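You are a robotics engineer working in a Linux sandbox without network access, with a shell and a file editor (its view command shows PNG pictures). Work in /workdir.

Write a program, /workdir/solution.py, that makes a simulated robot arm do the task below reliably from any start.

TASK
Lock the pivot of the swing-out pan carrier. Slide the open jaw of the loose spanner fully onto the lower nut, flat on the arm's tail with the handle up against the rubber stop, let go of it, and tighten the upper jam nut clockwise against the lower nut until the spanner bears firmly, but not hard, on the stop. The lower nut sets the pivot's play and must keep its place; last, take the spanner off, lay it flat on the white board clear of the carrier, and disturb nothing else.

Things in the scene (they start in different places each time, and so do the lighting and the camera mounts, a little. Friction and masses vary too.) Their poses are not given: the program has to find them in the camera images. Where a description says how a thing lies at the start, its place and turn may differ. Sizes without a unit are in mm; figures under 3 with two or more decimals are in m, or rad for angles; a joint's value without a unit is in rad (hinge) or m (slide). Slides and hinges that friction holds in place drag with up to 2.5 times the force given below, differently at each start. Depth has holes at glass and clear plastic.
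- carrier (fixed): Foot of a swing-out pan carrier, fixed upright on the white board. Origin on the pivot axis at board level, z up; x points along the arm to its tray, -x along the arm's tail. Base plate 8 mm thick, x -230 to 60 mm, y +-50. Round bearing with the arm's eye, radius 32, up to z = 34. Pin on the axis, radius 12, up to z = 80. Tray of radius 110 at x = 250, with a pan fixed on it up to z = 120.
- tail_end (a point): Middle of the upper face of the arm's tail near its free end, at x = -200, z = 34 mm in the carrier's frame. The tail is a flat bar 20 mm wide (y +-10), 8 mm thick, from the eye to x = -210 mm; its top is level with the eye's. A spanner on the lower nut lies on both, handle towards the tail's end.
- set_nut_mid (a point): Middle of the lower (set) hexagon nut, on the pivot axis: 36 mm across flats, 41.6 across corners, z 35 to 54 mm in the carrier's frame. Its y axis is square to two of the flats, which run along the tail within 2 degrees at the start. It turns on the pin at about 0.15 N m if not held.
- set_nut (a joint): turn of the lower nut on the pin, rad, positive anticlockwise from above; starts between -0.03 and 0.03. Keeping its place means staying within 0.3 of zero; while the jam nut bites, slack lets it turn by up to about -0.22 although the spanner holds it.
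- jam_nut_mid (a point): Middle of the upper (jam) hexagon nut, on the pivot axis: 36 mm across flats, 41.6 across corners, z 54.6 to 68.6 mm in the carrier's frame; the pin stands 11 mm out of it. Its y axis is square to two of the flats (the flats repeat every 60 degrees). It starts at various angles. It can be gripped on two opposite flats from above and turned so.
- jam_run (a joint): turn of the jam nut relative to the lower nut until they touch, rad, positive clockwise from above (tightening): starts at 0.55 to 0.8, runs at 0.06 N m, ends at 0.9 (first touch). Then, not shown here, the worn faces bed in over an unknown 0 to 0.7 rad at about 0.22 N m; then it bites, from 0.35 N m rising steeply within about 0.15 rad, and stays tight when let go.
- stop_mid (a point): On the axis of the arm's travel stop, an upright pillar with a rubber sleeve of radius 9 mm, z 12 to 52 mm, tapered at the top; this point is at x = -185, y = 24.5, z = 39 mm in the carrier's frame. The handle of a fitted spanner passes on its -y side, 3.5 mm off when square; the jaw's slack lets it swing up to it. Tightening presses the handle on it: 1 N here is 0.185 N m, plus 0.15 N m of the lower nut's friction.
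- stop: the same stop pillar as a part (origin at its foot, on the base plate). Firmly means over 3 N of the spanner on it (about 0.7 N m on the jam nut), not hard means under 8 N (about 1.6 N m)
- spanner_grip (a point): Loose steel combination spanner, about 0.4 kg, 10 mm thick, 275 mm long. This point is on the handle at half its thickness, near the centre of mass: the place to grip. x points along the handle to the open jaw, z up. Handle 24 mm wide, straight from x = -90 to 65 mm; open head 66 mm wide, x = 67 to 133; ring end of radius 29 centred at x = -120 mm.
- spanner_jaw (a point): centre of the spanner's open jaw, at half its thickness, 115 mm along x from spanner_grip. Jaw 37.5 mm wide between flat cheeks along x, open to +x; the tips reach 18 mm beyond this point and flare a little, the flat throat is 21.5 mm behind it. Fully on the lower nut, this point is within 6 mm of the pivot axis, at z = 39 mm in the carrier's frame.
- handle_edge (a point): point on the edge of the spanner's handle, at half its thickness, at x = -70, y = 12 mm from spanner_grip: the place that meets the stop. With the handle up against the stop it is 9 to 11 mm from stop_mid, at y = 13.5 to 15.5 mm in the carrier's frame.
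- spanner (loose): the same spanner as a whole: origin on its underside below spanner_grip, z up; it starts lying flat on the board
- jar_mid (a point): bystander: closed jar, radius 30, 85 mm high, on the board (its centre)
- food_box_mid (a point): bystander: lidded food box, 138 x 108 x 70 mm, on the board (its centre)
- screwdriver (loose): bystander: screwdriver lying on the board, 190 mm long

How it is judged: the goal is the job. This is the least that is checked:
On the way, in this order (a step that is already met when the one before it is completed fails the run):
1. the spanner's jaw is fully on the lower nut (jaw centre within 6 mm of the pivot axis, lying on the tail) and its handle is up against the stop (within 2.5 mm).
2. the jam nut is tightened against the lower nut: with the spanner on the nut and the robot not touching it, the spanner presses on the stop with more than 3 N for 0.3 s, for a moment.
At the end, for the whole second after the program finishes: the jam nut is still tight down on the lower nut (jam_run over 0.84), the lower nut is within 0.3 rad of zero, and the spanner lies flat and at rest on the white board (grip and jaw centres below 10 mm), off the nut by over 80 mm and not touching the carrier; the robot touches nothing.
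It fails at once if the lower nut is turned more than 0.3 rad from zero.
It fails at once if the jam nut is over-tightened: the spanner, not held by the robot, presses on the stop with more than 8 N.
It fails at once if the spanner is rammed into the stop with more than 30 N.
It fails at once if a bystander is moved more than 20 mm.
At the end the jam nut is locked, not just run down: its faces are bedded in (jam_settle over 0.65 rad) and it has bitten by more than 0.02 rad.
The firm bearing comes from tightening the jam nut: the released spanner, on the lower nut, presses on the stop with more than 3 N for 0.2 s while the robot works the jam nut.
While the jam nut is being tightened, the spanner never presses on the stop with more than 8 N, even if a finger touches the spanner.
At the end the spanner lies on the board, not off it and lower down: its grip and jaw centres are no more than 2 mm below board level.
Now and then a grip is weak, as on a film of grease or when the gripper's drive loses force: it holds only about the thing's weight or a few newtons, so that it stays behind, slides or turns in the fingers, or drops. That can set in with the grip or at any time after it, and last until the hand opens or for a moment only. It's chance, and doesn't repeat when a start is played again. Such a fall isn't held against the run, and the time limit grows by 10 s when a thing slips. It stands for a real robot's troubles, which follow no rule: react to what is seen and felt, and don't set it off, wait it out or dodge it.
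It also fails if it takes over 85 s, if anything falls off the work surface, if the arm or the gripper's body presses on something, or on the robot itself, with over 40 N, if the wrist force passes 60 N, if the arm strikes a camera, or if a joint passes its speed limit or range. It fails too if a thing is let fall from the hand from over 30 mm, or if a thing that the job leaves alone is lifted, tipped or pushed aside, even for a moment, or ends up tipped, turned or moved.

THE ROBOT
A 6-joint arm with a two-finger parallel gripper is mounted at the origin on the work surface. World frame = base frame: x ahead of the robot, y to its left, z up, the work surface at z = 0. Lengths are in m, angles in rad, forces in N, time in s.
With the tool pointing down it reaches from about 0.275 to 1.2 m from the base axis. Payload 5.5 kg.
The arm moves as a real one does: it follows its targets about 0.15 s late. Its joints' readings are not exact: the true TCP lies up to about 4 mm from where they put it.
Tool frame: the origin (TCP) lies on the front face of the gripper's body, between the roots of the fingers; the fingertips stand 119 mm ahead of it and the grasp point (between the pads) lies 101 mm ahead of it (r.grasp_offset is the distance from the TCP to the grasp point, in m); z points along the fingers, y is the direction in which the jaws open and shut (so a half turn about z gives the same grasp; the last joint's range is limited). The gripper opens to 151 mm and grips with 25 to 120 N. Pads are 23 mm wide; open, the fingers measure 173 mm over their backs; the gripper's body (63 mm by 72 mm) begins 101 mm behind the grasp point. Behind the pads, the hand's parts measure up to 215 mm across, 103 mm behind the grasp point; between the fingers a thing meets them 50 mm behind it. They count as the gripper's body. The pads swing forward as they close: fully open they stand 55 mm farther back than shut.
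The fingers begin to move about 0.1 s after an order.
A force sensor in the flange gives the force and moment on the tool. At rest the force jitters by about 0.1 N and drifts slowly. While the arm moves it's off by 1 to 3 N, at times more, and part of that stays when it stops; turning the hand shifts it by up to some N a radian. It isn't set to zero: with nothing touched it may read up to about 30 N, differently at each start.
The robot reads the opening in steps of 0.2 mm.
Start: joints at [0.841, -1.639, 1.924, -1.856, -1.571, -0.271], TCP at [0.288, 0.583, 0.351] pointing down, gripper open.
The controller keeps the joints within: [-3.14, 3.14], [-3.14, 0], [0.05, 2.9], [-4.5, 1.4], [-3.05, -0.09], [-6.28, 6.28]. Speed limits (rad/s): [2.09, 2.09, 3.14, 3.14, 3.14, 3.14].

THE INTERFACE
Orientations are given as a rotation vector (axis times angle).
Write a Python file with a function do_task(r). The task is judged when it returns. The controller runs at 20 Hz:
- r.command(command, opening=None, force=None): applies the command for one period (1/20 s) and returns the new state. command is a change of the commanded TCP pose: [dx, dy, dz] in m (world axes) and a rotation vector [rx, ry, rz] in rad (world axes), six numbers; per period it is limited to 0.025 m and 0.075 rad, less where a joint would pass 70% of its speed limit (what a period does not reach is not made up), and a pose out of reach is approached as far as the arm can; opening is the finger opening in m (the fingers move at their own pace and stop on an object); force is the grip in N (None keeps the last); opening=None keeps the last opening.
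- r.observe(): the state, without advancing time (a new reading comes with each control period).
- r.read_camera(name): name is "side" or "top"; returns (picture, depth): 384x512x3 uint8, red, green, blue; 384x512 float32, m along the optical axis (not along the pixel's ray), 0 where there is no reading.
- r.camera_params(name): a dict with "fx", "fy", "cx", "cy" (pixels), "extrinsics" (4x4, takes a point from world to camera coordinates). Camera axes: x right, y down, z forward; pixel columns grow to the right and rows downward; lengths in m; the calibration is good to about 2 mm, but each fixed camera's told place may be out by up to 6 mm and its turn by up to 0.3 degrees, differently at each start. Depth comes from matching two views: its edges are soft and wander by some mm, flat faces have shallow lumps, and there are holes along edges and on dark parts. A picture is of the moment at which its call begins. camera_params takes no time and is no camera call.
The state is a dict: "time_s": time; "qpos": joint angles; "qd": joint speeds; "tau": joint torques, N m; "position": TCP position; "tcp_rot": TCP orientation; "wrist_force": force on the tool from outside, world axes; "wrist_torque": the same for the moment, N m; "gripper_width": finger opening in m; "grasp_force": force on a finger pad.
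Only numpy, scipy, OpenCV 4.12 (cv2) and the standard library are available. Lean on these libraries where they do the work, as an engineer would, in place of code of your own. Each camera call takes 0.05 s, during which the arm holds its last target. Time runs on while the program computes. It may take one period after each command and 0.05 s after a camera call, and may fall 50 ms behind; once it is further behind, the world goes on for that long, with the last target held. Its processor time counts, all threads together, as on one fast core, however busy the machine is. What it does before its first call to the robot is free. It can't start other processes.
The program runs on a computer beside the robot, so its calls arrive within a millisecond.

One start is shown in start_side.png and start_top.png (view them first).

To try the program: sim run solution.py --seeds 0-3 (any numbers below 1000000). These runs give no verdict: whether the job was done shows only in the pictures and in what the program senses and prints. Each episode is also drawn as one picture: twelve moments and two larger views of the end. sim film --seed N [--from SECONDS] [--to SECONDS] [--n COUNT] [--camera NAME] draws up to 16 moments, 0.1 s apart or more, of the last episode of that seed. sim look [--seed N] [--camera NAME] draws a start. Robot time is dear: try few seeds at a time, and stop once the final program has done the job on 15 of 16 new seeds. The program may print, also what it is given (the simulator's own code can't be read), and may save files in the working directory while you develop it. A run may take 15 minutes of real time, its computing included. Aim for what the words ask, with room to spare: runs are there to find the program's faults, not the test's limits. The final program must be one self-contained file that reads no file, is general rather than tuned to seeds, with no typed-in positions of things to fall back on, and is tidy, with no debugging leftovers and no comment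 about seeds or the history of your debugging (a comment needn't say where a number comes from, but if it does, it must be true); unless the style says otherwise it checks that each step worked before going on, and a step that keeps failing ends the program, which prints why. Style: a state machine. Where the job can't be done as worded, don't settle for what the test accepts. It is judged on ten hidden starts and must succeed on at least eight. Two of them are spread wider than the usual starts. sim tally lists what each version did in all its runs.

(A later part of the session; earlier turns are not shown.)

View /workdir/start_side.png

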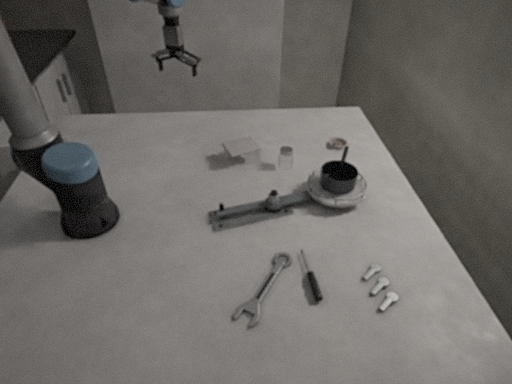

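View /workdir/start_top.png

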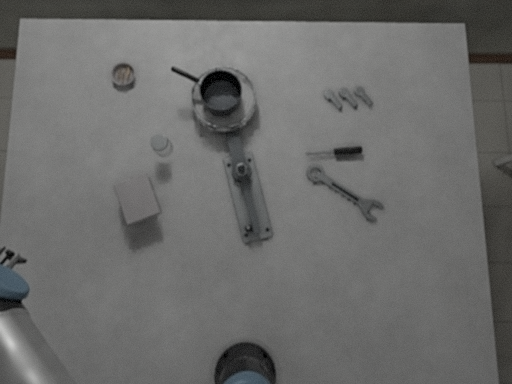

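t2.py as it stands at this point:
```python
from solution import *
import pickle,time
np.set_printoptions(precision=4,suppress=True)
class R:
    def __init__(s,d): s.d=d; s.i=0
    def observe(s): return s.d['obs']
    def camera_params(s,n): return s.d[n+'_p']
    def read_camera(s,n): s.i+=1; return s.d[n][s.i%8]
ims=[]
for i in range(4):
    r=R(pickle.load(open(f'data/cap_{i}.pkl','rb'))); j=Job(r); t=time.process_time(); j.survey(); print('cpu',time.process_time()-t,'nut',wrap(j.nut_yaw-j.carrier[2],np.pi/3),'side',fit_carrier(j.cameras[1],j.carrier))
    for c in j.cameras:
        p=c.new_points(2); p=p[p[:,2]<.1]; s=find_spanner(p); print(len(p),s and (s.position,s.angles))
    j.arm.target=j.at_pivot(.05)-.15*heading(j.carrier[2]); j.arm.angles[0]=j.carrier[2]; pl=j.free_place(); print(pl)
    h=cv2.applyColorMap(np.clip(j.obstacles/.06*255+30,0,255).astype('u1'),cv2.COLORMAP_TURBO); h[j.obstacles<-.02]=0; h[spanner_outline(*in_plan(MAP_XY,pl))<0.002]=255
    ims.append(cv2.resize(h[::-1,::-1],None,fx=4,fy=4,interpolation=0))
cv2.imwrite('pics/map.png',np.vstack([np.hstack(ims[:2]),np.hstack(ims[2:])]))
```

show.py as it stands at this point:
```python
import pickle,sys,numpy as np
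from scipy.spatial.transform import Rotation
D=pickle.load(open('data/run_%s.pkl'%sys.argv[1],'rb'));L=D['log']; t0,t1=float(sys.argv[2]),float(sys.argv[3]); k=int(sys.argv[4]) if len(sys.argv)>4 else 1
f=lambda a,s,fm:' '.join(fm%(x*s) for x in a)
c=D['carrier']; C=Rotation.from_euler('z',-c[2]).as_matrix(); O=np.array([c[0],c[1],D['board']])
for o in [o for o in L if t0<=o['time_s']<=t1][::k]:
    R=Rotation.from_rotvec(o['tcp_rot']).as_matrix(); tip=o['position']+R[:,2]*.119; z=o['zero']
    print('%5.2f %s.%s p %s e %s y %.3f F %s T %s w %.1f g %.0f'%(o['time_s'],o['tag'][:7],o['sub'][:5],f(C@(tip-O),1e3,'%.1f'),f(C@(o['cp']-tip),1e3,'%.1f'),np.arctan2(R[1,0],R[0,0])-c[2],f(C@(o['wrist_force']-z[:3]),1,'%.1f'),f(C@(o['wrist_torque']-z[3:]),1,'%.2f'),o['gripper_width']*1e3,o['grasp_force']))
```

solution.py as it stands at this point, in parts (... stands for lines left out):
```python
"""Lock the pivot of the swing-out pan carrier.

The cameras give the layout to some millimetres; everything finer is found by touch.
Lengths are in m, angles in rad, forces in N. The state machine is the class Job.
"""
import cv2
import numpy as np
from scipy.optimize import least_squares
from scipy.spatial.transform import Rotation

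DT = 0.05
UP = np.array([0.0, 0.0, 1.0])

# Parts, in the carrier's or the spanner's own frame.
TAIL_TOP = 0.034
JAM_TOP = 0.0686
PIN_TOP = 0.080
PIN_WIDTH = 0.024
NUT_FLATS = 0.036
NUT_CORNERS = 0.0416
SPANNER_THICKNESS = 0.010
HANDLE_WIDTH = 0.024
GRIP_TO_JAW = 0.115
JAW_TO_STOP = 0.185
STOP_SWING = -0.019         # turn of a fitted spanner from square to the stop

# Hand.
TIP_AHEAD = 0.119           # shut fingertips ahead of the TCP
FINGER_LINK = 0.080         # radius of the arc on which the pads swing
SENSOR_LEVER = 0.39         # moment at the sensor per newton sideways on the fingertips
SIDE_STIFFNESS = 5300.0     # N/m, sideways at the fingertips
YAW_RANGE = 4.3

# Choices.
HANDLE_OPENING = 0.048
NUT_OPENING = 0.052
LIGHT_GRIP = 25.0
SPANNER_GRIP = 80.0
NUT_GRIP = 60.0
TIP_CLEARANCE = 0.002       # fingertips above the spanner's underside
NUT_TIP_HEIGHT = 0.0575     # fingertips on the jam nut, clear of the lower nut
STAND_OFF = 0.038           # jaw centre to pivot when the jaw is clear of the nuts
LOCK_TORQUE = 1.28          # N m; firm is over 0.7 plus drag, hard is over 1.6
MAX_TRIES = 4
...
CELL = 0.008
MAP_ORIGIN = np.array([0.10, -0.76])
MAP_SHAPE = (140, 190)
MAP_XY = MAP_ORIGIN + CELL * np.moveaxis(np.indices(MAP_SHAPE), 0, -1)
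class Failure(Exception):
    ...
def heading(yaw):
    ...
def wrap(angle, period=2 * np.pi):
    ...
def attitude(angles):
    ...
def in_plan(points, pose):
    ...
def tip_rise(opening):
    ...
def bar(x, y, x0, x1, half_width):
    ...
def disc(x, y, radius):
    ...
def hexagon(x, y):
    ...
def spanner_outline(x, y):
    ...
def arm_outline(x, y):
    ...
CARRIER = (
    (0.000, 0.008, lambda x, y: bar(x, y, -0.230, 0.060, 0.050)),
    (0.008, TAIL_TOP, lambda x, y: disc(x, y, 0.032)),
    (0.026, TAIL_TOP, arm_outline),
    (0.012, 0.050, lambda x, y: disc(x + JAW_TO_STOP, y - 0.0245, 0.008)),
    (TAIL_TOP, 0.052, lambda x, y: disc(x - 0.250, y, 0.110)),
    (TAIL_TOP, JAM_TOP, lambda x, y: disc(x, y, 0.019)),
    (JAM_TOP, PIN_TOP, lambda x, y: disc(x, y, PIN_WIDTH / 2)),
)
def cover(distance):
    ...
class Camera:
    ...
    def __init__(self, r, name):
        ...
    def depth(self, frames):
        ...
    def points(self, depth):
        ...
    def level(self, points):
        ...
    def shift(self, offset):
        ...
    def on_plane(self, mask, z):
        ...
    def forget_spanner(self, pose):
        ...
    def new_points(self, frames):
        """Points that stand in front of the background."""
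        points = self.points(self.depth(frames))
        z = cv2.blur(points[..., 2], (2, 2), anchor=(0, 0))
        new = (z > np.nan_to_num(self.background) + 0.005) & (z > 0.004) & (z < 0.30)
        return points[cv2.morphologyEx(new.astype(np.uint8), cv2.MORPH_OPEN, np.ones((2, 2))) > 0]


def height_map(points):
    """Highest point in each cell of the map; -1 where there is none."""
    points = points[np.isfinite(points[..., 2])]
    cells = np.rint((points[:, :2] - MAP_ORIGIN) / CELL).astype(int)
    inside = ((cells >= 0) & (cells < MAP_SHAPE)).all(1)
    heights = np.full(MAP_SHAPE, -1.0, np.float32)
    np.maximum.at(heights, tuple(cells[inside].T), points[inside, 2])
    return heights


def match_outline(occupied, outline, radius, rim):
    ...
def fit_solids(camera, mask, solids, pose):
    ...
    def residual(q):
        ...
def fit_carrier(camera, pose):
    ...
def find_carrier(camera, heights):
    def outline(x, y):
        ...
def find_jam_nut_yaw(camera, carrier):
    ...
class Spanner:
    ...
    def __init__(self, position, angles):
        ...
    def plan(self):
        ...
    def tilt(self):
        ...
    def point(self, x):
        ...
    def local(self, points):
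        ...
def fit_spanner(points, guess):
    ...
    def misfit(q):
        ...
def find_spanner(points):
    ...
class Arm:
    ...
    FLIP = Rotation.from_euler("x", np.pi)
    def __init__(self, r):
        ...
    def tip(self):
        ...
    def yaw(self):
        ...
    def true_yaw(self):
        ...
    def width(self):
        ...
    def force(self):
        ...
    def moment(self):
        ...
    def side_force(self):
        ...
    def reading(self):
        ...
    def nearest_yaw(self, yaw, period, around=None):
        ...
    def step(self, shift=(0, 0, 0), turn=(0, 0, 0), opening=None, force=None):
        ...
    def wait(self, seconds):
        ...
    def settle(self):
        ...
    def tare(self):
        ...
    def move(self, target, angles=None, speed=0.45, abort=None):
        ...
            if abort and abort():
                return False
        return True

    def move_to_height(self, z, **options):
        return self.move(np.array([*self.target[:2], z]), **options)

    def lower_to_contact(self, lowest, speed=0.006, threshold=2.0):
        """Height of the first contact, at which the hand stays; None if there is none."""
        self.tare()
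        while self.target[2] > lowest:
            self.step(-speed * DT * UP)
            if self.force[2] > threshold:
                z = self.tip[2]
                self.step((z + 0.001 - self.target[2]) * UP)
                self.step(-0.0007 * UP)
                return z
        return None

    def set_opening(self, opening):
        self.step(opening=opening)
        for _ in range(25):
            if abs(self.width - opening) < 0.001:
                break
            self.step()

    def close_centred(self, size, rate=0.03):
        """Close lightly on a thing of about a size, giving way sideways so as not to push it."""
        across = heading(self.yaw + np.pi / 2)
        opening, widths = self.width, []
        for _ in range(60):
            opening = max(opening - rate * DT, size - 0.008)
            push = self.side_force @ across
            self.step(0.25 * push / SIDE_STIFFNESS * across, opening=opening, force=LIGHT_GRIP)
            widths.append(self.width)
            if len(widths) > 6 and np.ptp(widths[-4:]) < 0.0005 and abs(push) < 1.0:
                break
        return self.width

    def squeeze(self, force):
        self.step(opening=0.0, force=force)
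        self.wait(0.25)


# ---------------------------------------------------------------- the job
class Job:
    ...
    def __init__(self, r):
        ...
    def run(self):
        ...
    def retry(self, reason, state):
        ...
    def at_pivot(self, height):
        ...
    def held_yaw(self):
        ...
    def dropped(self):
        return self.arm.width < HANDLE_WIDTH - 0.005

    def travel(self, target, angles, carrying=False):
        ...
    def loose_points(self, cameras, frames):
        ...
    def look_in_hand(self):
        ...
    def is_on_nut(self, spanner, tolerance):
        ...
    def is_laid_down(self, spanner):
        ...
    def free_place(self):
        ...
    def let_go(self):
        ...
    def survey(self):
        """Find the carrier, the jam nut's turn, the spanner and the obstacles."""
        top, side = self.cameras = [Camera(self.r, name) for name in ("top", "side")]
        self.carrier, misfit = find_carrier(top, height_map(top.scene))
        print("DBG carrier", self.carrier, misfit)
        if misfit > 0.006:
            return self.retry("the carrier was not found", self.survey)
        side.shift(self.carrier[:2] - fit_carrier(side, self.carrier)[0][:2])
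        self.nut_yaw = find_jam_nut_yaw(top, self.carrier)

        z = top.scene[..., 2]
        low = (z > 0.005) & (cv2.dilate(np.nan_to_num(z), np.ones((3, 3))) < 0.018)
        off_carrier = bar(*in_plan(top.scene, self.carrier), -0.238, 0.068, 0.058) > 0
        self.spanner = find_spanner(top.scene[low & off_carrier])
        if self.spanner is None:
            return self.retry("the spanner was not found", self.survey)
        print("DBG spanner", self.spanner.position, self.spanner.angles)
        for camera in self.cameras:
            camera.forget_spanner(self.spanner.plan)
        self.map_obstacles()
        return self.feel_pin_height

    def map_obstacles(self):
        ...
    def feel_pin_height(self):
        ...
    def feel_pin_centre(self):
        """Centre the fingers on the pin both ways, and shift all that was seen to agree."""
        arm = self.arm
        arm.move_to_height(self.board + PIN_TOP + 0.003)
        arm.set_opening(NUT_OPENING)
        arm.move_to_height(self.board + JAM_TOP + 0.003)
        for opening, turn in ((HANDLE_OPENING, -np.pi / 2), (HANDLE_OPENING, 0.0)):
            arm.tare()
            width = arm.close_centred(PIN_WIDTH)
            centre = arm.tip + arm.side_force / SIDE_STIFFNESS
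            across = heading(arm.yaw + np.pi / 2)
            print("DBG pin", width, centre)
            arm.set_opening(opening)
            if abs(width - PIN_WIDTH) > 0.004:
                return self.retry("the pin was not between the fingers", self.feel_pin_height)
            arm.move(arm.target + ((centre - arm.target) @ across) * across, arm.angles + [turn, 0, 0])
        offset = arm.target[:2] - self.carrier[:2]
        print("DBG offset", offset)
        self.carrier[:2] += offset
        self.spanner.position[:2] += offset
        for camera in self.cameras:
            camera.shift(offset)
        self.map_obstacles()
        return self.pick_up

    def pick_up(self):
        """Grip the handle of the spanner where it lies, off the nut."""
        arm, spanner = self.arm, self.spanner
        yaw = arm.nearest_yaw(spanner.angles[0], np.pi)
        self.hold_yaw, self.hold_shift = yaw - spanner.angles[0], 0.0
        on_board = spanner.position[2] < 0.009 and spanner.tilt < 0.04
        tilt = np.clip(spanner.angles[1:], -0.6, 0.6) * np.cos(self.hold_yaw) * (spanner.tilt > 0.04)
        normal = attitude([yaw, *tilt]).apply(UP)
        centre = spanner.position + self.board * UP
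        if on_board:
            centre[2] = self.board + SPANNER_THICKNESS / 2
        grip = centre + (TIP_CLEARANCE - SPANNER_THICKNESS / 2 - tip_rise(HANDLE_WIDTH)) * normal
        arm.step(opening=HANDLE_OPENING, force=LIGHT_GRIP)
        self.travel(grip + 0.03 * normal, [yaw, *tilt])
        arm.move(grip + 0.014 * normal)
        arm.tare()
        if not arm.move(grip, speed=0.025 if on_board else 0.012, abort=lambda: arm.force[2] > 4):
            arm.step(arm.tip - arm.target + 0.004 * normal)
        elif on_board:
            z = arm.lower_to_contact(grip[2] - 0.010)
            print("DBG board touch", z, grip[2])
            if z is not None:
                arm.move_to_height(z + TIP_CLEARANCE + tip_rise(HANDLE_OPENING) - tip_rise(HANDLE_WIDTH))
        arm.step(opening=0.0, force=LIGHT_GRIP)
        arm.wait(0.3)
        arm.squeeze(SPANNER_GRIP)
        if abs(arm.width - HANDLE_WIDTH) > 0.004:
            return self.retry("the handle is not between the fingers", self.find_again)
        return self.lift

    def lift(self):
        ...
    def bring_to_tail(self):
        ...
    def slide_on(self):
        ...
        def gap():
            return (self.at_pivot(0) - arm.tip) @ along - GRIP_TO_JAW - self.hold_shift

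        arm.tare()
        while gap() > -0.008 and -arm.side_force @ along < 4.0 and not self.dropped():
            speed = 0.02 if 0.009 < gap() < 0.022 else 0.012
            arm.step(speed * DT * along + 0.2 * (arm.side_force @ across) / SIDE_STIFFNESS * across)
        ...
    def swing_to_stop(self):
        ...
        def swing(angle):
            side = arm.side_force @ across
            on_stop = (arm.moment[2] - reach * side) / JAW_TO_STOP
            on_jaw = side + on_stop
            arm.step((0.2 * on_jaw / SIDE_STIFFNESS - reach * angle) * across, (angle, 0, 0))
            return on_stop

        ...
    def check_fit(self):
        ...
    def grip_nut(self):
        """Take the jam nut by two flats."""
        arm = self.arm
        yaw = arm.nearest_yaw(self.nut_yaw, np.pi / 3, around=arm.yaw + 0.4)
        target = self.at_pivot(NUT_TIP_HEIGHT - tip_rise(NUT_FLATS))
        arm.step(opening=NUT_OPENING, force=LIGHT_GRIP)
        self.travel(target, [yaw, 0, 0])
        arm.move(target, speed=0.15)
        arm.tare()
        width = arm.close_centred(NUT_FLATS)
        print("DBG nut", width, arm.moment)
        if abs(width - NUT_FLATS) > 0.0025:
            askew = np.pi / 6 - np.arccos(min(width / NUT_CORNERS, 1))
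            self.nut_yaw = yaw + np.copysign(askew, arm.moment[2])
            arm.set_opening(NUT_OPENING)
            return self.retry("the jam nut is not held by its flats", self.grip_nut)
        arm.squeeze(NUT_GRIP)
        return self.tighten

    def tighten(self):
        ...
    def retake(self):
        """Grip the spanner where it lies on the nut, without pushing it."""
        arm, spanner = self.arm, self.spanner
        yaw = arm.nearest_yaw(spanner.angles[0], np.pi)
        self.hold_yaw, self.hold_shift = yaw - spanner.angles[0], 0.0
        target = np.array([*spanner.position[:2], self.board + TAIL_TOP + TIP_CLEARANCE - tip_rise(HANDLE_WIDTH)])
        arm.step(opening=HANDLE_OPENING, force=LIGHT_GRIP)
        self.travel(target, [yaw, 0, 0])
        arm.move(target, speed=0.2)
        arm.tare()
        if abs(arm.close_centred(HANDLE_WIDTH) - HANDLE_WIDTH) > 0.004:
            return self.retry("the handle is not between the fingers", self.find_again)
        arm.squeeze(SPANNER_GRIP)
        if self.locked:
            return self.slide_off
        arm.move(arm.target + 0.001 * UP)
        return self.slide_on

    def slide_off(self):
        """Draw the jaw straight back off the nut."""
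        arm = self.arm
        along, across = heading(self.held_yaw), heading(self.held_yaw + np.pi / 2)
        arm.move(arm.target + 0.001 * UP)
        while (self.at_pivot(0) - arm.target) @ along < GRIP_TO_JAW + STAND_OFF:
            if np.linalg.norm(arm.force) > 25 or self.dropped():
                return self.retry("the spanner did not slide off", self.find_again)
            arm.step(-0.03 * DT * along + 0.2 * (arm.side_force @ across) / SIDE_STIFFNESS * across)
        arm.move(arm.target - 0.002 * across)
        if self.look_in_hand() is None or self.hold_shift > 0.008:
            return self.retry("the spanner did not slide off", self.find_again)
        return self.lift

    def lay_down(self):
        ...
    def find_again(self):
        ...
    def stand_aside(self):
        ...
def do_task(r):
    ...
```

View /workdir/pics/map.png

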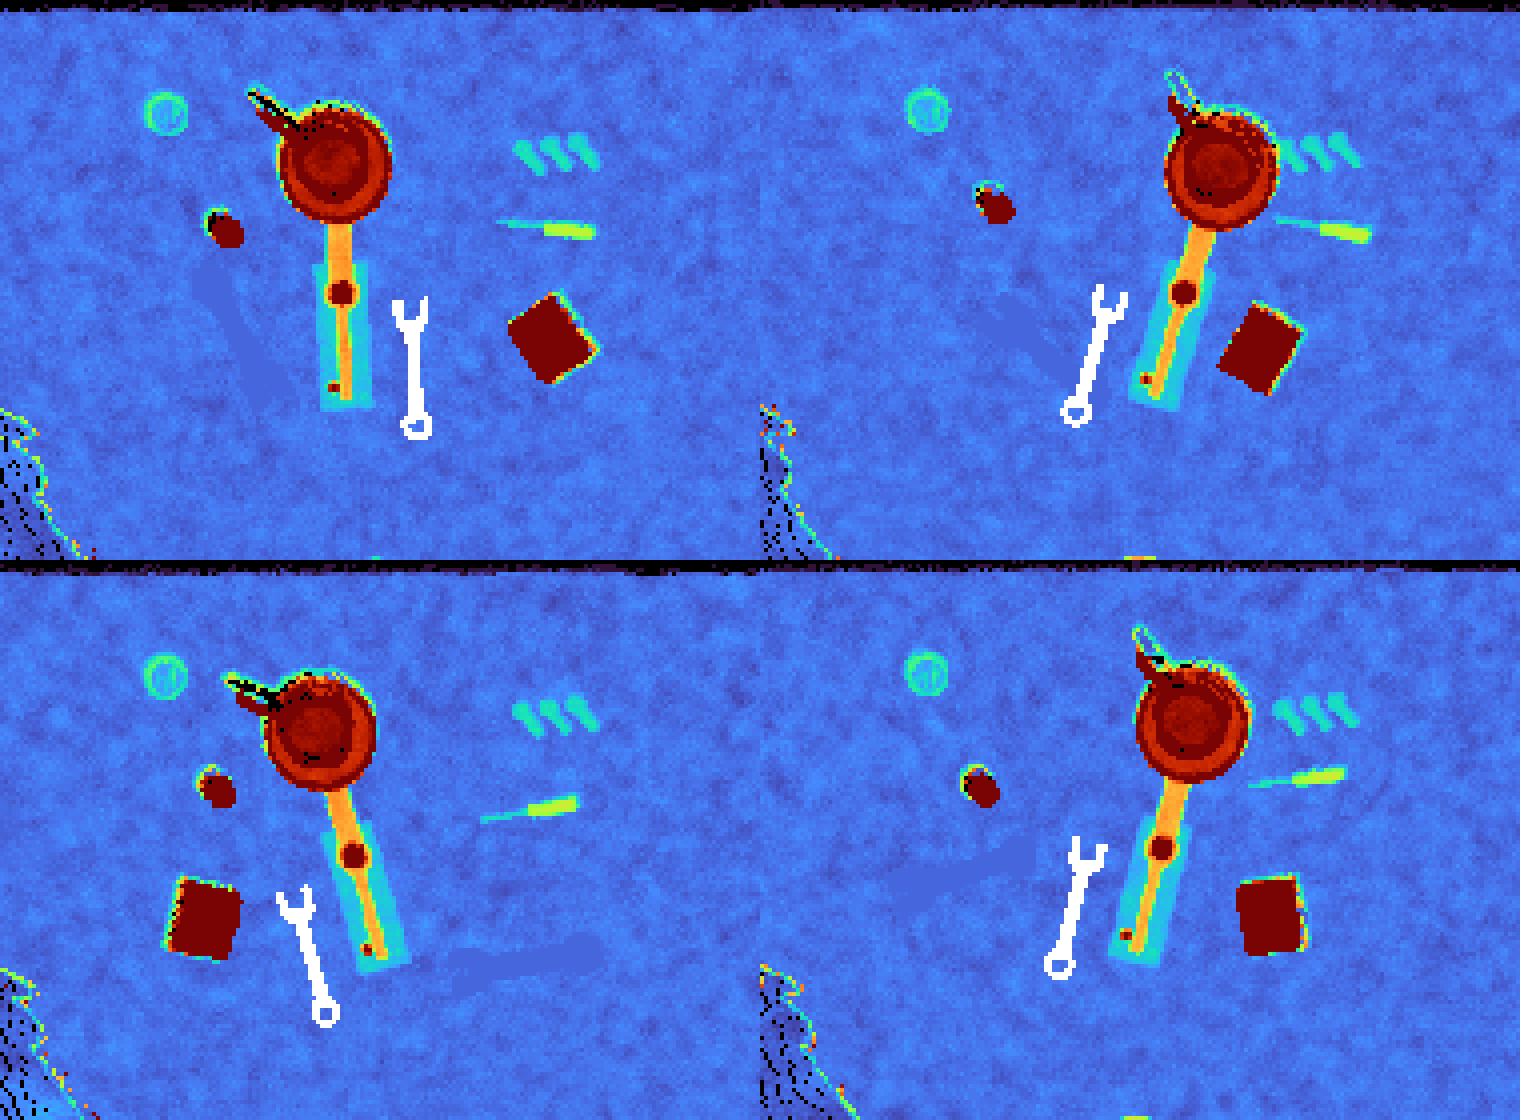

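```bash
cd /workdir; python3 - <<'E'
s=open('solution.py').read()
a=s.index("        z = cv2.blur(points"); b=s.index("def height_map")
s=s[:a]+'''        z = points[..., 2]
        rise = cv2.GaussianBlur(np.nan_to_num(z - np.nan_to_num(self.background)), (3, 3), 0.7)
        return points[binary_opening((rise > 0.005) & (z > 0.003) & (z < 0.30), np.ones((2, 2)))]


'''+s[b:]
s=s.replace("from scipy.optimize","from scipy.ndimage import binary_opening\nfrom scipy.optimize")
s=s.replace('''        side.shift(self.carrier[:2] - fit_carrier(side, self.carrier)[0][:2])
''','''        difference = self.carrier - fit_carrier(side, self.carrier)[0]
        side.shift(difference[:2])
        self.carrier[2] -= difference[2] / 3
''')
open('solution.py','w').write(s)
E
OMP_NUM_THREADS=1 python3 t2.py; cat solution.py wrap.py cal.py > dev_cal.py; sim run dev_cal.py --seeds 2
```

```text
DBG carrier [0.6301 0.0721 0.0495] 0.0023405083165612644
DBG spanner [0.5401 0.2752 0.0048] [-2.641  -0.0033  0.0031]
cpu 0.561898563 nut -0.41370383545525025 side (array([0.6303, 0.0721, 0.0407]), np.float64(0.0023439991091139295))
728 (array([0.5398, 0.2751, 0.0047]), array([-2.6436, -0.0032, -0.0022]))
358 None
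[ 0.484  -0.072   0.0466]
DBG carrier [ 0.6284 -0.0932 -0.2944] 0.002352776604876646
DBG spanner [0.5064 0.1851 0.0055] [ 0.8674 -0.0007 -0.0014]
cpu 0.591494167 nut 0.18538983950525745 side (array([ 0.6285, -0.0933, -0.2945]), np.float64(0.00247012772229813))
774 (array([0.5064, 0.185 , 0.0053]), array([ 0.8671, -0.0003,  0.006 ]))
497 (array([0.5058, 0.1833, 0.0053]), array([ 0.8617, -0.0036,  0.0038]))
[ 0.508   0.088  -0.2946]
DBG carrier [0.6232 0.0475 0.2685] 0.0021940061190188656
DBG spanner [ 0.4099 -0.2878  0.0055] [ 1.7232 -0.0001  0.0049]
cpu 0.5637561840000003 nut 0.10811914102372111 side (array([0.6233, 0.0476, 0.2636]), np.float64(0.002595974162722301))
727 (array([ 0.41  , -0.288 ,  0.0055]), array([1.7228, 0.0014, 0.0036]))
873 (array([ 0.4113, -0.2857,  0.0053]), array([ 1.7193, -0.0017,  0.0014]))
[0.428  0.136  0.2667]
DBG carrier [ 0.6388 -0.0468 -0.2461] 0.002371848122516903
DBG spanner [0.5875 0.3542 0.0053] [ 1.897  -0.0016  0.0166]
cpu 0.5623552950000001 nut 0.0726459461141763 side (array([ 0.6389, -0.0469, -0.2482]), np.float64(0.002279810495417202))
759 (array([0.5873, 0.3544, 0.0052]), array([ 1.9034, -0.0026,  0.0126]))
310 (array([0.5876, 0.3543, 0.0045]), array([ 1.8936, -0.0038,  0.0182]))
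[ 0.524   0.128  -0.2468]
seed 2: ran (22.74 s, 0.34 s of it while the program computed)
  peaks (forces smoothed over 0.04 s; joint_speed as a share of its limit): {'wrist_N': 47.27, 'joint_speed': 0.41}
  printed:
    DBG carrier [ 0.6388 -0.0469 -0.246 ] 0.0023631007386757377
    DBG spanner [0.5878 0.3536 0.0053] [ 1.8995 -0.0014  0.0121]
    DBG board -0.00016457898147263783
    DBG pin 0.020409999999999998 [ 0.634  -0.0454  0.0722]
    DBG pin 0.020724 [ 0.6333 -0.0443  0.0719]
    DBG offset [-0.0046  0.0024]
    0.001 -0.00020622191088874586 1.5625152590820202e-06
    0.024 -0.001198439910487445 0.0009051202668592523
    0.036 -0.002427153848341218 0.002051298920379696
    0.048 -0.004013855376266584 0.0036848638866443517
    0.07 -0.008359418899087714 0.00806252715030921
    DONE 21.4417
    LOG 27943
seed 2 drawn, picture: /workdir/pics/film_6_2.png
1 run
```

```bash
cd /workdir; python3 show.py 27943 4.8 12.5 1 | cut -c1-140 | awk 'NR%2==0 || $NF>0'; python3 show.py 27943 13 23 1 | awk '$NF>0'
```

```text
 4.89 _main.feel_ p 5.1 -1.2 83.1 e -0.0 -0.0 -0.9 y 1.571 F 0.4 -0.1 0.0 T -0.00 -0.00 0.00 w 0.0 g 0
 4.99 _main.feel_ p 5.1 -1.2 82.5 e -0.0 0.0 -0.9 y 1.571 F -0.0 0.2 -0.1 T 0.00 0.00 -0.00 w 0.0 g 0
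 5.09 _main.feel_ p 5.1 -1.2 81.9 e -0.0 0.0 -0.8 y 1.571 F 0.2 0.3 -0.0 T -0.00 -0.00 0.01 w 0.0 g 0
 5.19 _main.feel_ p 5.1 -1.2 81.3 e -0.0 -0.0 -0.9 y 1.571 F 0.4 0.2 -0.2 T -0.00 -0.01 0.01 w 0.0 g 0
 5.29 _main.feel_ p 5.1 -1.2 80.7 e -0.0 -0.0 -0.9 y 1.571 F -0.1 0.3 0.1 T 0.00 -0.00 0.00 w -0.0 g 0
 5.39 _main.feel_ p 5.1 -1.2 80.1 e -0.0 -0.0 -0.8 y 1.571 F -0.1 0.2 -0.1 T -0.00 -0.00 -0.00 w -0.0 g 0
 5.44 _main.feel_ p 5.2 -1.2 80.0 e -0.2 0.0 -1.0 y 1.571 F -5.0 0.6 11.4 T 0.10 1.92 0.01 w 0.0 g 6
 5.49 _main.feel_ p 5.2 -1.2 80.0 e -0.2 -0.0 1.0 y 1.571 F -6.8 0.7 13.4 T 0.13 2.76 0.02 w 0.0 g 7
 5.59 _main.feel_ p 5.1 -1.2 80.3 e -0.1 -0.0 1.4 y 1.571 F -0.3 0.3 -0.3 T -0.01 -0.01 0.00 w 0.0 g 0
 5.69 _main.feel_ p 5.0 -1.2 81.3 e 0.1 -0.0 1.7 y 1.571 F -0.0 0.4 -0.3 T -0.00 0.00 -0.01 w 0.0 g 0
 5.79 _main.feel_ p 5.1 -1.2 82.5 e -0.1 -0.0 0.5 y 1.571 F -0.1 0.3 -0.5 T -0.01 -0.00 0.00 w 6.3 g 0
 5.89 _main.feel_ p 5.1 -1.2 82.9 e -0.1 -0.0 0.1 y 1.571 F -0.2 -0.0 -0.1 T -0.00 0.01 0.00 w 22.3 g 0
 5.99 _main.feel_ p 5.1 -1.2 83.0 e -0.1 0.0 -0.0 y 1.571 F -0.2 0.1 -0.1 T 0.00 0.01 0.00 w 38.3 g 0
 6.09 _main.feel_ p 5.1 -1.2 83.0 e -0.0 -0.0 -0.0 y 1.571 F -0.3 0.3 -0.4 T -0.01 0.00 0.00 w 51.7 g 0
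 6.19 _main.feel_ p 5.2 -1.2 82.5 e -0.2 -0.0 -5.2 y 1.571 F -0.4 0.2 0.6 T -0.00 0.01 0.01 w 52.0 g 0
 6.29 _main.feel_ p 5.3 -1.2 78.8 e -0.2 0.0 -7.2 y 1.571 F 0.1 -0.0 0.1 T 0.00 0.00 -0.00 w 52.0 g 0
 6.39 _main.feel_ p 5.0 -1.1 74.1 e 0.1 -0.0 -2.5 y 1.571 F -0.2 0.1 -1.3 T -0.01 0.01 -0.01 w 52.0 g 0
 6.49 _main.feel_ p 5.0 -1.2 72.3 e 0.1 -0.0 -0.7 y 1.571 F -0.3 0.0 -0.0 T -0.00 -0.00 -0.00 w 52.0 g 0
 6.59 _main.feel_ p 5.0 -1.2 71.8 e 0.1 -0.0 -0.2 y 1.571 F -0.4 0.1 -0.1 T 0.00 -0.00 -0.01 w 52.0 g 0
 6.69 _main.feel_ p 5.0 -1.2 71.7 e 0.0 -0.0 -0.1 y 1.571 F -0.4 -0.0 -0.2 T -0.01 -0.01 0.00 w 52.0 g 0
 6.79 _main.feel_ p 5.1 -1.2 71.6 e 0.0 -0.0 -0.0 y 1.571 F 0.1 0.2 -0.1 T -0.01 0.00 -0.00 w 52.0 g 0
 6.89 _main.feel_ p 5.1 -1.2 71.7 e -0.0 0.0 -0.1 y 1.571 F 0.4 0.1 0.1 T -0.01 0.01 -0.00 w 49.0 g 0
 6.99 _main.feel_ p 5.1 -1.2 71.6 e -0.0 -0.0 -0.0 y 1.571 F -0.1 -0.1 0.2 T -0.00 -0.00 -0.01 w 46.0 g 0
 7.09 _main.feel_ p 5.1 -1.2 71.6 e -0.0 -0.0 -0.0 y 1.571 F 0.1 -0.0 -0.2 T -0.00 0.00 -0.00 w 43.0 g 0
 7.19 _main.feel_ p 5.1 -1.2 71.6 e -0.0 -0.0 -0.0 y 1.571 F 0.4 -0.1 -0.0 T -0.00 0.01 -0.01 w 40.0 g 0
 7.29 _main.feel_ p 5.0 -1.2 71.6 e 0.0 0.0 0.0 y 1.571 F -0.1 -0.1 -0.0 T 0.00 0.01 0.01 w 37.1 g 0
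 7.39 _main.feel_ p 5.1 -1.2 71.6 e -0.0 0.0 -0.0 y 1.571 F -0.2 -0.1 0.1 T 0.00 0.00 -0.00 w 34.1 g 0
 7.49 _main.feel_ p 4.8 -1.2 71.6 e 0.2 -0.0 0.0 y 1.571 F -6.1 -0.1 7.2 T -0.06 2.50 0.01 w 31.1 g 3
 7.54 _main.feel_ p 4.4 -1.2 71.6 e 0.3 -0.0 0.0 y 1.571 F -13.0 -0.3 14.6 T -0.09 5.37 0.00 w 29.7 g 7
 7.59 _main.feel_ p 4.0 -1.2 71.6 e 0.1 -0.0 0.0 y 1.571 F -19.3 -0.4 22.2 T -0.13 7.99 0.01 w 28.4 g 10
 7.64 _main.feel_ p 3.5 -1.2 71.7 e -0.4 -0.0 -0.1 y 1.571 F -23.5 -0.4 27.5 T -0.17 9.94 0.01 w 27.0 g 12
 7.69 _main.feel_ p 2.9 -1.2 71.7 e -0.9 0.0 -0.1 y 1.571 F -26.4 -0.6 30.9 T -0.19 10.93 0.01 w 25.4 g 13
 7.74 _main.feel_ p 2.2 -1.2 71.9 e -1.6 -0.0 -0.3 y 1.571 F -26.1 -0.6 31.2 T -0.17 10.91 0.01 w 24.0 g 13
 7.79 _main.feel_ p 1.3 -1.1 72.0 e -2.0 -0.1 -0.4 y 1.571 F -24.5 -0.1 30.2 T -0.15 10.15 0.01 w 22.5 g 12
 7.84 _main.feel_ p 0.7 -1.1 72.1 e -2.6 -0.0 -0.5 y 1.571 F -13.8 -0.4 19.7 T -0.02 5.67 0.00 w 21.2 g 20
 7.89 _main.feel_ p 0.2 -1.2 72.3 e -2.9 -0.0 -0.7 y 1.571 F -0.6 0.0 8.7 T 0.17 0.73 0.01 w 20.6 g 24
 7.94 _main.feel_ p -0.1 -1.2 72.4 e -2.6 -0.0 -0.8 y 1.571 F 10.0 0.6 -1.6 T 0.31 -3.45 0.01 w 20.4 g 25
 7.99 _main.feel_ p -0.3 -1.2 72.5 e -2.0 -0.0 -0.9 y 1.571 F 16.2 1.1 -7.9 T 0.45 -6.03 0.01 w 20.4 g 25
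 8.04 _main.feel_ p -0.3 -1.2 72.5 e -1.2 -0.0 -0.9 y 1.571 F 18.4 1.4 -9.4 T 0.52 -6.76 0.01 w 20.4 g 26
 8.09 _main.feel_ p -0.2 -1.2 72.5 e -0.5 -0.0 -0.9 y 1.571 F 15.6 1.5 -6.5 T 0.54 -5.78 0.01 w 20.4 g 26
 8.14 _main.feel_ p -0.1 -1.1 72.4 e 0.1 -0.0 -0.8 y 1.571 F 10.0 1.6 -0.8 T 0.58 -3.54 0.01 w 20.4 g 26
 8.19 _main.feel_ p 0.1 -1.1 72.4 e 0.3 -0.1 -0.8 y 1.571 F 3.6 1.8 5.9 T 0.64 -0.79 0.01 w 20.4 g 27
 8.24 _main.feel_ p 0.3 -1.1 72.3 e 0.2 -0.1 -0.7 y 1.571 F -3.1 1.7 12.4 T 0.65 1.67 0.01 w 20.4 g 28
 8.29 _main.feel_ p 0.4 -1.2 72.3 e -0.1 -0.0 -0.7 y 1.571 F -7.0 1.8 16.3 T 0.60 3.27 0.01 w 20.4 g 28
 8.34 _main.feel_ p 0.5 -1.1 72.4 e -0.6 -0.1 -0.8 y 1.571 F -8.3 1.4 17.5 T 0.57 3.76 0.02 w 20.4 g 28
 8.39 _main.feel_ p 0.4 -1.1 72.3 e -1.0 -0.1 -0.7 y 1.571 F -6.6 1.4 15.9 T 0.56 3.21 0.01 w 20.4 g 28
 8.44 _main.feel_ p 0.3 -1.1 72.4 e -1.3 -0.1 -0.8 y 1.571 F -3.4 1.1 12.7 T 0.54 1.96 0.01 w 20.4 g 28
 8.49 _main.feel_ p 0.2 -1.2 72.4 e -1.4 -0.0 -0.8 y 1.571 F 0.4 1.2 8.7 T 0.50 0.46 0.01 w 20.4 g 27
 8.54 _main.feel_ p 0.1 -1.2 72.4 e -1.4 -0.0 -0.8 y 1.571 F 3.5 1.3 5.4 T 0.46 -0.90 0.01 w 20.4 g 27
 8.59 _main.feel_ p 0.1 -1.2 72.4 e -1.2 0.0 -0.8 y 1.571 F 5.8 0.9 2.9 T 0.42 -1.77 0.01 w 20.4 g 27
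 8.64 _main.feel_ p 0.1 -1.2 72.4 e -1.0 -0.0 -0.8 y 1.571 F 6.5 0.6 2.4 T 0.42 -2.06 0.01 w 20.4 g 27
 8.69 _main.feel_ p 0.0 -1.2 72.4 e -0.7 -0.0 -0.8 y 1.571 F 5.4 0.7 3.2 T 0.42 -1.78 0.01 w 20.4 g 27
 8.74 _main.feel_ p 0.1 -1.1 72.4 e -0.6 -0.0 -0.8 y 1.571 F 4.1 1.1 4.7 T 0.42 -1.11 0.01 w 20.4 g 27
 8.79 _main.feel_ p 0.1 -1.2 72.4 e -0.5 -0.0 -0.8 y 1.571 F 2.0 1.1 7.4 T 0.44 -0.28 0.01 w 20.4 g 27
 8.84 _main.feel_ p 0.2 -1.2 72.4 e -0.5 -0.0 -0.8 y 1.571 F 0.1 1.1 9.4 T 0.46 0.47 0.01 w 20.4 g 27
 8.89 _main.feel_ p 0.2 -1.1 72.3 e -0.5 -0.1 -0.7 y 1.571 F -1.4 1.2 10.5 T 0.48 0.99 0.01 w 20.4 g 28
 8.94 _main.feel_ p 0.3 -1.1 72.4 e -0.6 -0.1 -0.8 y 1.571 F -1.9 1.2 11.1 T 0.50 1.27 0.01 w 20.4 g 28
 8.99 _main.feel_ p -0.0 -1.1 72.0 e -0.3 -0.1 -0.4 y 1.571 F -0.2 -0.0 -0.2 T 0.02 0.08 -0.00 w 26.7 g 0
 9.09 _main.feel_ p -0.3 -1.2 71.7 e -0.0 0.0 -0.1 y 1.571 F 0.5 -0.4 -0.2 T -0.00 0.02 0.00 w 42.7 g 0
 9.19 _main.feel_ p -0.3 -1.2 71.6 e 0.0 -0.0 0.0 y 1.571 F 0.7 -0.0 -0.3 T -0.00 0.01 0.01 w 48.0 g 0
 9.29 _main.feel_ p -0.3 -1.2 71.6 e 0.0 -0.0 -0.0 y 1.563 F 0.7 -0.1 -0.5 T 0.00 0.01 0.01 w 48.0 g 0
 9.39 _main.feel_ p -0.3 -1.2 71.6 e 0.0 -0.0 -0.0 y 1.529 F 0.7 -0.1 0.0 T 0.01 0.01 0.00 w 48.0 g 0
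 9.49 _main.feel_ p -0.3 -1.2 71.6 e 0.0 0.0 -0.0 y 1.462 F 0.6 -0.4 -0.5 T 0.02 0.00 0.00 w 48.0 g 0
 9.59 _main.feel_ p -0.3 -1.2 71.6 e 0.1 -0.0 0.0 y 1.366 F 0.5 -0.9 -0.5 T 0.03 0.01 0.00 w 48.0 g 0
 9.69 _main.feel_ p -0.2 -1.2 71.6 e 0.0 -0.0 -0.0 y 1.249 F 1.0 -0.9 -0.6 T 0.04 0.00 -0.00 w 48.0 g 0
 9.79 _main.feel_ p -0.2 -1.2 71.6 e 0.0 -0.0 -0.0 y 1.124 F 0.2 -1.3 -0.3 T 0.06 -0.01 0.00 w 48.0 g 0
 9.89 _main.feel_ p -0.2 -1.1 71.6 e 0.0 -0.0 -0.0 y 0.996 F 0.2 -1.2 -0.9 T 0.09 -0.02 -0.00 w 48.0 g 0
 9.99 _main.feel_ p -0.1 -1.2 71.6 e 0.0 -0.0 -0.0 y 0.867 F -0.5 -0.9 0.4 T 0.09 -0.03 -0.00 w 48.0 g 0
10.09 _main.feel_ p -0.1 -1.2 71.6 e 0.0 -0.0 -0.0 y 0.737 F 0.5 -1.8 0.1 T 0.11 -0.04 0.00 w 48.0 g 0
10.19 _main.feel_ p -0.1 -1.2 71.6 e -0.0 0.0 -0.0 y 0.608 F -0.8 -2.3 -0.4 T 0.12 -0.07 0.00 w 48.0 g 0
10.29 _main.feel_ p -0.1 -1.2 71.6 e 0.0 -0.0 -0.0 y 0.478 F -0.2 -2.3 -0.8 T 0.12 -0.09 0.00 w 48.0 g 0
10.39 _main.feel_ p -0.0 -1.2 71.6 e 0.0 0.0 -0.0 y 0.350 F -1.4 -1.7 -0.1 T 0.13 -0.10 -0.00 w 48.0 g 0
10.49 _main.feel_ p -0.0 -1.2 71.6 e 0.0 -0.0 -0.0 y 0.230 F -1.6 -2.2 -0.5 T 0.13 -0.12 -0.00 w 48.0 g 0
10.59 _main.feel_ p 0.0 -1.2 71.6 e -0.0 -0.0 -0.0 y 0.128 F -1.4 -2.0 -0.3 T 0.13 -0.13 0.00 w 48.0 g 0
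10.69 _main.feel_ p 0.0 -1.2 71.6 e -0.0 0.0 -0.0 y 0.056 F -1.0 -1.0 0.0 T 0.13 -0.14 0.01 w 48.0 g 0
10.79 _main.feel_ p 0.0 -1.2 71.6 e -0.0 -0.0 -0.0 y 0.019 F -1.6 -2.1 -0.3 T 0.14 -0.15 0.01 w 48.0 g 0
10.89 _main.feel_ p 0.0 -1.2 71.6 e -0.0 -0.0 -0.0 y 0.006 F -1.5 -2.2 0.0 T 0.13 -0.15 0.01 w 48.0 g 0
10.99 _main.feel_ p 0.0 -1.2 71.6 e -0.0 -0.0 -0.0 y 0.002 F -1.1 -2.1 -0.4 T 0.13 -0.15 0.01 w 48.0 g 0
11.09 _main.feel_ p 0.0 -1.2 71.6 e -0.0 -0.0 -0.0 y 0.000 F -1.6 -2.1 -0.4 T 0.14 -0.15 0.02 w 48.0 g 0
11.19 _main.feel_ p 0.0 -1.2 71.6 e -0.0 -0.0 -0.0 y 0.000 F 0.0 -0.3 -0.0 T -0.01 0.00 -0.00 w 48.0 g 0
11.29 _main.feel_ p 0.0 -1.2 71.6 e -0.0 -0.0 -0.0 y 0.000 F -0.1 -0.1 0.1 T -0.00 -0.00 -0.01 w 45.1 g 0
11.39 _main.feel_ p -0.0 -1.2 71.6 e 0.0 -0.0 -0.0 y 0.000 F -0.3 -0.2 -0.0 T 0.00 -0.01 -0.00 w 42.1 g 0
11.49 _main.feel_ p 0.0 -1.2 71.6 e -0.0 0.0 -0.0 y -0.000 F -0.4 -0.1 -0.2 T 0.00 0.00 -0.00 w 39.1 g 0
11.59 _main.feel_ p 0.0 -1.2 71.6 e -0.0 -0.0 0.0 y 0.000 F -0.1 -0.1 -0.0 T 0.00 0.00 -0.00 w 36.1 g 0
11.69 _main.feel_ p 0.0 -1.2 71.6 e -0.0 0.0 -0.0 y -0.000 F -0.1 -0.4 0.2 T -0.00 -0.00 -0.00 w 33.1 g 0
11.79 _main.feel_ p 0.0 -1.2 71.6 e -0.0 -0.0 -0.0 y -0.000 F -0.1 0.1 0.1 T 0.00 0.00 -0.00 w 30.1 g 0
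11.89 _main.feel_ p -0.0 -1.2 71.6 e 0.0 -0.0 0.0 y -0.000 F -0.1 -0.2 -0.2 T 0.00 -0.01 0.00 w 27.2 g 0
11.94 _main.feel_ p 0.0 -1.2 71.6 e -0.0 -0.0 -0.0 y -0.000 F -0.1 1.0 0.6 T 0.47 0.05 -0.00 w 25.6 g 1
11.99 _main.feel_ p 0.1 -0.8 71.7 e -0.1 -0.4 -0.1 y 0.000 F -1.5 5.7 3.0 T 2.31 0.47 0.01 w 24.2 g 3
12.04 _main.feel_ p 0.1 -0.4 71.8 e -0.1 -0.5 -0.2 y 0.000 F -2.2 9.7 4.8 T 4.05 0.82 0.02 w 22.8 g 5
12.09 _main.feel_ p 0.1 -0.1 71.9 e -0.1 -0.2 -0.3 y 0.000 F -4.0 9.2 8.7 T 3.82 1.58 0.03 w 21.5 g 15
12.14 _main.feel_ p 0.1 -0.0 72.0 e -0.1 0.1 -0.4 y 0.000 F -5.5 7.3 10.6 T 3.04 2.20 0.03 w 20.7 g 24
12.19 _main.feel_ p 0.1 0.1 72.0 e -0.1 0.4 -0.4 y 0.000 F -5.6 4.7 10.1 T 1.91 2.09 0.03 w 20.7 g 24
12.24 _main.feel_ p 0.1 0.2 72.0 e -0.1 0.5 -0.4 y 0.000 F -5.3 1.7 9.8 T 0.81 2.15 0.03 w 20.7 g 24
12.29 _main.feel_ p 0.1 0.3 72.0 e -0.1 0.5 -0.4 y 0.000 F -5.6 -0.5 9.5 T -0.11 2.20 0.02 w 20.7 g 24
12.34 _main.feel_ p 0.1 0.4 72.0 e -0.1 0.4 -0.4 y 0.000 F -5.7 -2.2 9.6 T -0.75 2.25 0.03 w 20.7 g 24
12.39 _main.feel_ p 0.1 0.4 72.0 e -0.1 0.4 -0.4 y 0.000 F -5.9 -3.2 9.9 T -1.10 2.29 0.03 w 20.7 g 24
12.44 _main.feel_ p 0.1 0.4 72.0 e -0.1 0.4 -0.4 y -0.000 F -5.8 -3.6 9.6 T -1.28 2.31 0.03 w 20.7 g 24
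12.49 _main.feel_ p -0.0 0.6 71.8 e 0.0 0.2 -0.2 y -0.000 F -0.0 -0.6 -0.3 T -0.00 0.03 -0.01 w 27.0 g 0
15.59 _main.lower p -150.0 -120.0 -0.0 e -0.0 0.0 -0.9 y -0.000 F -4.6 1.3 11.6 T 0.56 1.74 0.00 w 0.9 g 6
15.64 _main.lower p -149.9 -120.0 -0.1 e -0.1 0.0 1.0 y 0.000 F -10.8 3.4 21.9 T 1.42 4.24 -0.00 w 0.9 g 11
16.89 _main.lower p -149.9 -120.0 -1.0 e -0.1 -0.0 -0.9 y 0.000 F -6.9 1.5 15.5 T 1.13 2.69 0.10 w 24.0 g 8
16.94 _main.lower p -149.9 -120.0 -1.1 e -0.1 0.0 1.0 y 0.000 F -11.9 3.4 24.6 T 1.80 4.71 0.14 w 24.0 g 12
16.99 _main.lower p -150.0 -120.0 -0.9 e -0.0 0.0 0.2 y 0.000 F -1.8 -0.1 2.3 T 0.17 0.74 0.03 w 24.0 g 1
18.09 _main.lower p -150.0 -120.0 -2.1 e 0.0 -0.0 -0.8 y 0.000 F 0.2 0.0 1.3 T 0.03 0.06 0.00 w 36.0 g 1
18.14 _main.lower p -149.9 -120.0 -2.3 e -0.1 0.0 -1.0 y 0.000 F -9.9 2.8 22.0 T 1.54 3.94 0.22 w 36.0 g 11
18.19 _main.lower p -149.8 -120.0 -2.2 e -0.2 0.0 1.0 y 0.000 F -13.7 4.0 29.7 T 2.16 5.64 0.29 w 36.0 g 15
18.24 _main.lower p -149.9 -120.0 -2.1 e -0.1 0.0 0.1 y 0.000 F -3.5 1.3 6.5 T 0.41 1.53 0.09 w 36.0 g 3
19.44 _main.lower p -149.9 -120.0 -3.8 e -0.1 0.0 -0.9 y 0.000 F -6.1 1.4 14.7 T 1.05 2.56 0.18 w 48.0 g 7
19.49 _main.lower p -149.9 -120.0 -3.9 e -0.1 0.0 1.0 y 0.000 F -11.6 2.8 23.5 T 1.73 4.48 0.32 w 48.0 g 12
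19.54 _main.lower p -150.0 -120.0 -3.8 e -0.0 -0.0 0.2 y 0.000 F -1.7 0.6 2.1 T 0.16 0.67 0.04 w 48.0 g 1
21.24 _main.lower p -150.0 -120.0 -8.2 e -0.0 0.0 -0.9 y -0.000 F -0.9 0.1 3.1 T 0.15 0.16 0.01 w 70.0 g 2
21.29 _main.lower p -149.9 -120.0 -8.3 e -0.1 0.0 1.1 y 0.000 F -8.1 1.4 17.4 T 1.23 3.18 0.31 w 70.0 g 9
```

```bash
cd /workdir; python3 - <<'E'
s=open('solution.py').read()
a=s.index("    def close_centred"); b=s.index("    def squeeze")
s=s[:a]+'''    def feel_side(self, narrowest):
        """Close until one finger touches: (side, place of the touched face along the jaws)."""
        across = heading(self.yaw + np.pi / 2)
        self.tare()
        middle, opening = self.tip @ across, self.width
        while opening > narrowest:
            opening -= 0.001
            self.step(opening=opening)
            push = self.side_force @ across
            if abs(push) > 0.5:
                face = middle + np.sign(push) * self.width / 2 + push / SIDE_STIFFNESS
                self.step(opening=self.width + 0.005)
                return np.sign(push), face
        return None

    def feel_centre(self, size):
        """Centre the open jaws on a fixed thing by touching it on both sides."""
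        across = heading(self.yaw + np.pi / 2)
        first = self.feel_side(size - 0.006)
        if first is None:
            return False
        side, near = first
        self.move(self.target + (near - side * (size / 2 - 0.0015) - self.target @ across) * across)
        self.set_opening(size + 0.007)
        second = self.feel_side(size - 0.006)
        print("DBG faces", first, second)
        if second is None or abs(side * (near - second[1]) - size) > 0.003:
            return False
        self.step(((near + second[1]) / 2 - self.target @ across) * across)
        return True

    def give_way(self, across, push):
        """One period's sideways shift that eases a push."""
        return GIVE * push * across

    def close_gently(self, size):
        """Close lightly on a thing of about a size, giving way sideways so as not to push it."""
        across = heading(self.yaw + np.pi / 2)
        opening, widths = self.width, []
        while len(widths) < 8 or np.ptp(widths[-4:]) > 0.0005 and len(widths) < 50:
            opening = max(opening - (0.003 if opening > size + 0.007 else 0.0012), size - 0.010)
            self.step(0.5 * GIVE * (self.side_force @ across) * across, opening=opening, force=LIGHT_GRIP)
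            widths.append(self.width)
        return self.width

'''+s[b:]
s=s.replace('''    def give_way(self, across, push):
        """One period's sideways shift that eases a push."""
        return GIVE * push * across

''','')
s=s.replace("SIDE_STIFFNESS = 5300.0     # N/m, sideways at the fingertips","SIDE_STIFFNESS = 7000.0     # N/m, sideways at the fingertips\nGIVE = 2.5e-5               # m per period and newton, when giving way sideways")
a=s.index("        arm.move_to_height(self.board + JAM_TOP + 0.003)"); b=s.index("        offset = arm.target[:2] - self.carrier[:2]")
s=s[:a]+'''        arm.tare()
        if not arm.move_to_height(self.board + JAM_TOP + 0.002, speed=0.02, abort=lambda: arm.force[2] > 4):
            arm.step(arm.tip - arm.target + 0.004 * UP)
            return self.retry("a finger came down on the pin", self.feel_pin_centre)
        for turn in (-np.pi / 2, 0.0):
            centred = arm.feel_centre(PIN_WIDTH)
            arm.step(opening=HANDLE_OPENING)
            if not centred:
                return self.retry("the pin was not felt on both sides", self.feel_pin_centre)
            arm.move(arm.target, arm.angles + [turn, 0, 0])
'''+s[b:]
s=s.replace("close_centred","close_gently")
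s=s.replace("0.2 * (arm.side_force @ across) / SIDE_STIFFNESS * across","GIVE * (arm.side_force @ across) * across").replace("0.2 * on_jaw / SIDE_STIFFNESS","GIVE * on_jaw")
s=s.replace("speed=0.006, threshold","speed=0.005, threshold")
s=s.replace("self.arm.width < HANDLE_WIDTH - 0.005","self.arm.width < HANDLE_WIDTH / 2")
s=s.replace("if abs(arm.width - HANDLE_WIDTH) > 0.004:","print('DBG w',arm.width)\n        if abs(arm.width - HANDLE_WIDTH) > 0.008:").replace("- HANDLE_WIDTH) > 0.004:","- HANDLE_WIDTH) > 0.008:")
s=s.replace("if abs(width - NUT_FLATS) > 0.0025:","if width - NUT_FLATS > 0.0015:")
open('solution.py','w').write(s)
E
cat > dr.sh <<'E'
cat solution.py wrap.py $2 > dev.py; sim run dev.py --seeds $1
E
sh dr.sh 2
```

```text
seed 2: ran (60.44 s, 0.49 s of it while the program computed)
  peaks (forces smoothed over 0.04 s; joint_speed as a share of its limit): {'wrist_N': 20.46, 'joint_speed': 0.56}
  printed:
      0.0 s  survey
    DBG carrier [ 0.6388 -0.0469 -0.246 ] 0.0023631007386757377
    DBG spanner [0.5878 0.3536 0.0053] [ 1.8995 -0.0014  0.0121]
      1.2 s  feel_pin_height
    DBG board -0.0002018429494700935
      5.8 s  feel_pin_centre
    DBG faces (np.float64(1.0), np.float64(-0.6146808870575284)) (np.float64(-1.0), np.float64(-0.6378223077951989))
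    DBG faces (np.float64(1.0), np.float64(0.12352591711556907)) (np.float64(-1.0), np.float64(0.10041026294075205))
    DBG offset [-0.0042  0.0025]
     14.2 s  pick_up
    DBG board touch -0.0041082849232661894 0.0008930367836706542
    DBG w 0.022293999999999998
     19.9 s  lift
             the spanner stayed behind
     20.2 s  find_again
    DBG found [0.5833 0.3569 0.0045] [ 1.8904 -0.0028  0.0143]
     21.8 s  pick_up
    DBG board touch -0.00410465987651823 0.0008930367836706542
    DBG w 0.016956
     26.1 s  lift
     27.0 s  bring_to_tail
    DBG hand [-0.2461  2.8414 -2.2559] [-0.0132 -0.0024 -0.016 ]
    DBG tail 0.03592974990297419 0.03489303678367066
     33.0 s  slide_on
    DBG seat 6.660480762612289 -0.00026804198473495027
     36.7 s  swing_to_stop
    DBG swing True -0.013500000000004508
     40.7 s  check_fit
    DBG fit [-0.0589  0.8581 -1.3997] [-0.0186 -0.0037 -0.0538]
     41.3 s  grip_nut
    DBG nut 0.034697 [0.2591 0.8446 0.1067]
     44.0 s  tighten
    DBG tight 0.6439092973317457 [0.3621 2.3004 1.2687] 0.032813 0.032813
     48.1 s  retake
     51.3 s  slide_off
    DBG hand [-0.4606  2.2169 -3.3262] [-0.011  -0.0048 -0.0488]
     53.2 s  lift
     53.6 s  lay_down
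    DBG lay 0.0016180719337334365 0.0008930367836706542
     57.5 s  find_again
    DBG found [0.5236 0.1292 0.0051] [-0.2671  0.0003  0.0122]
    DONE 59.0167
    LOG 27943
seed 2 drawn, picture: /workdir/pics/film_7_2.png
1 run
```

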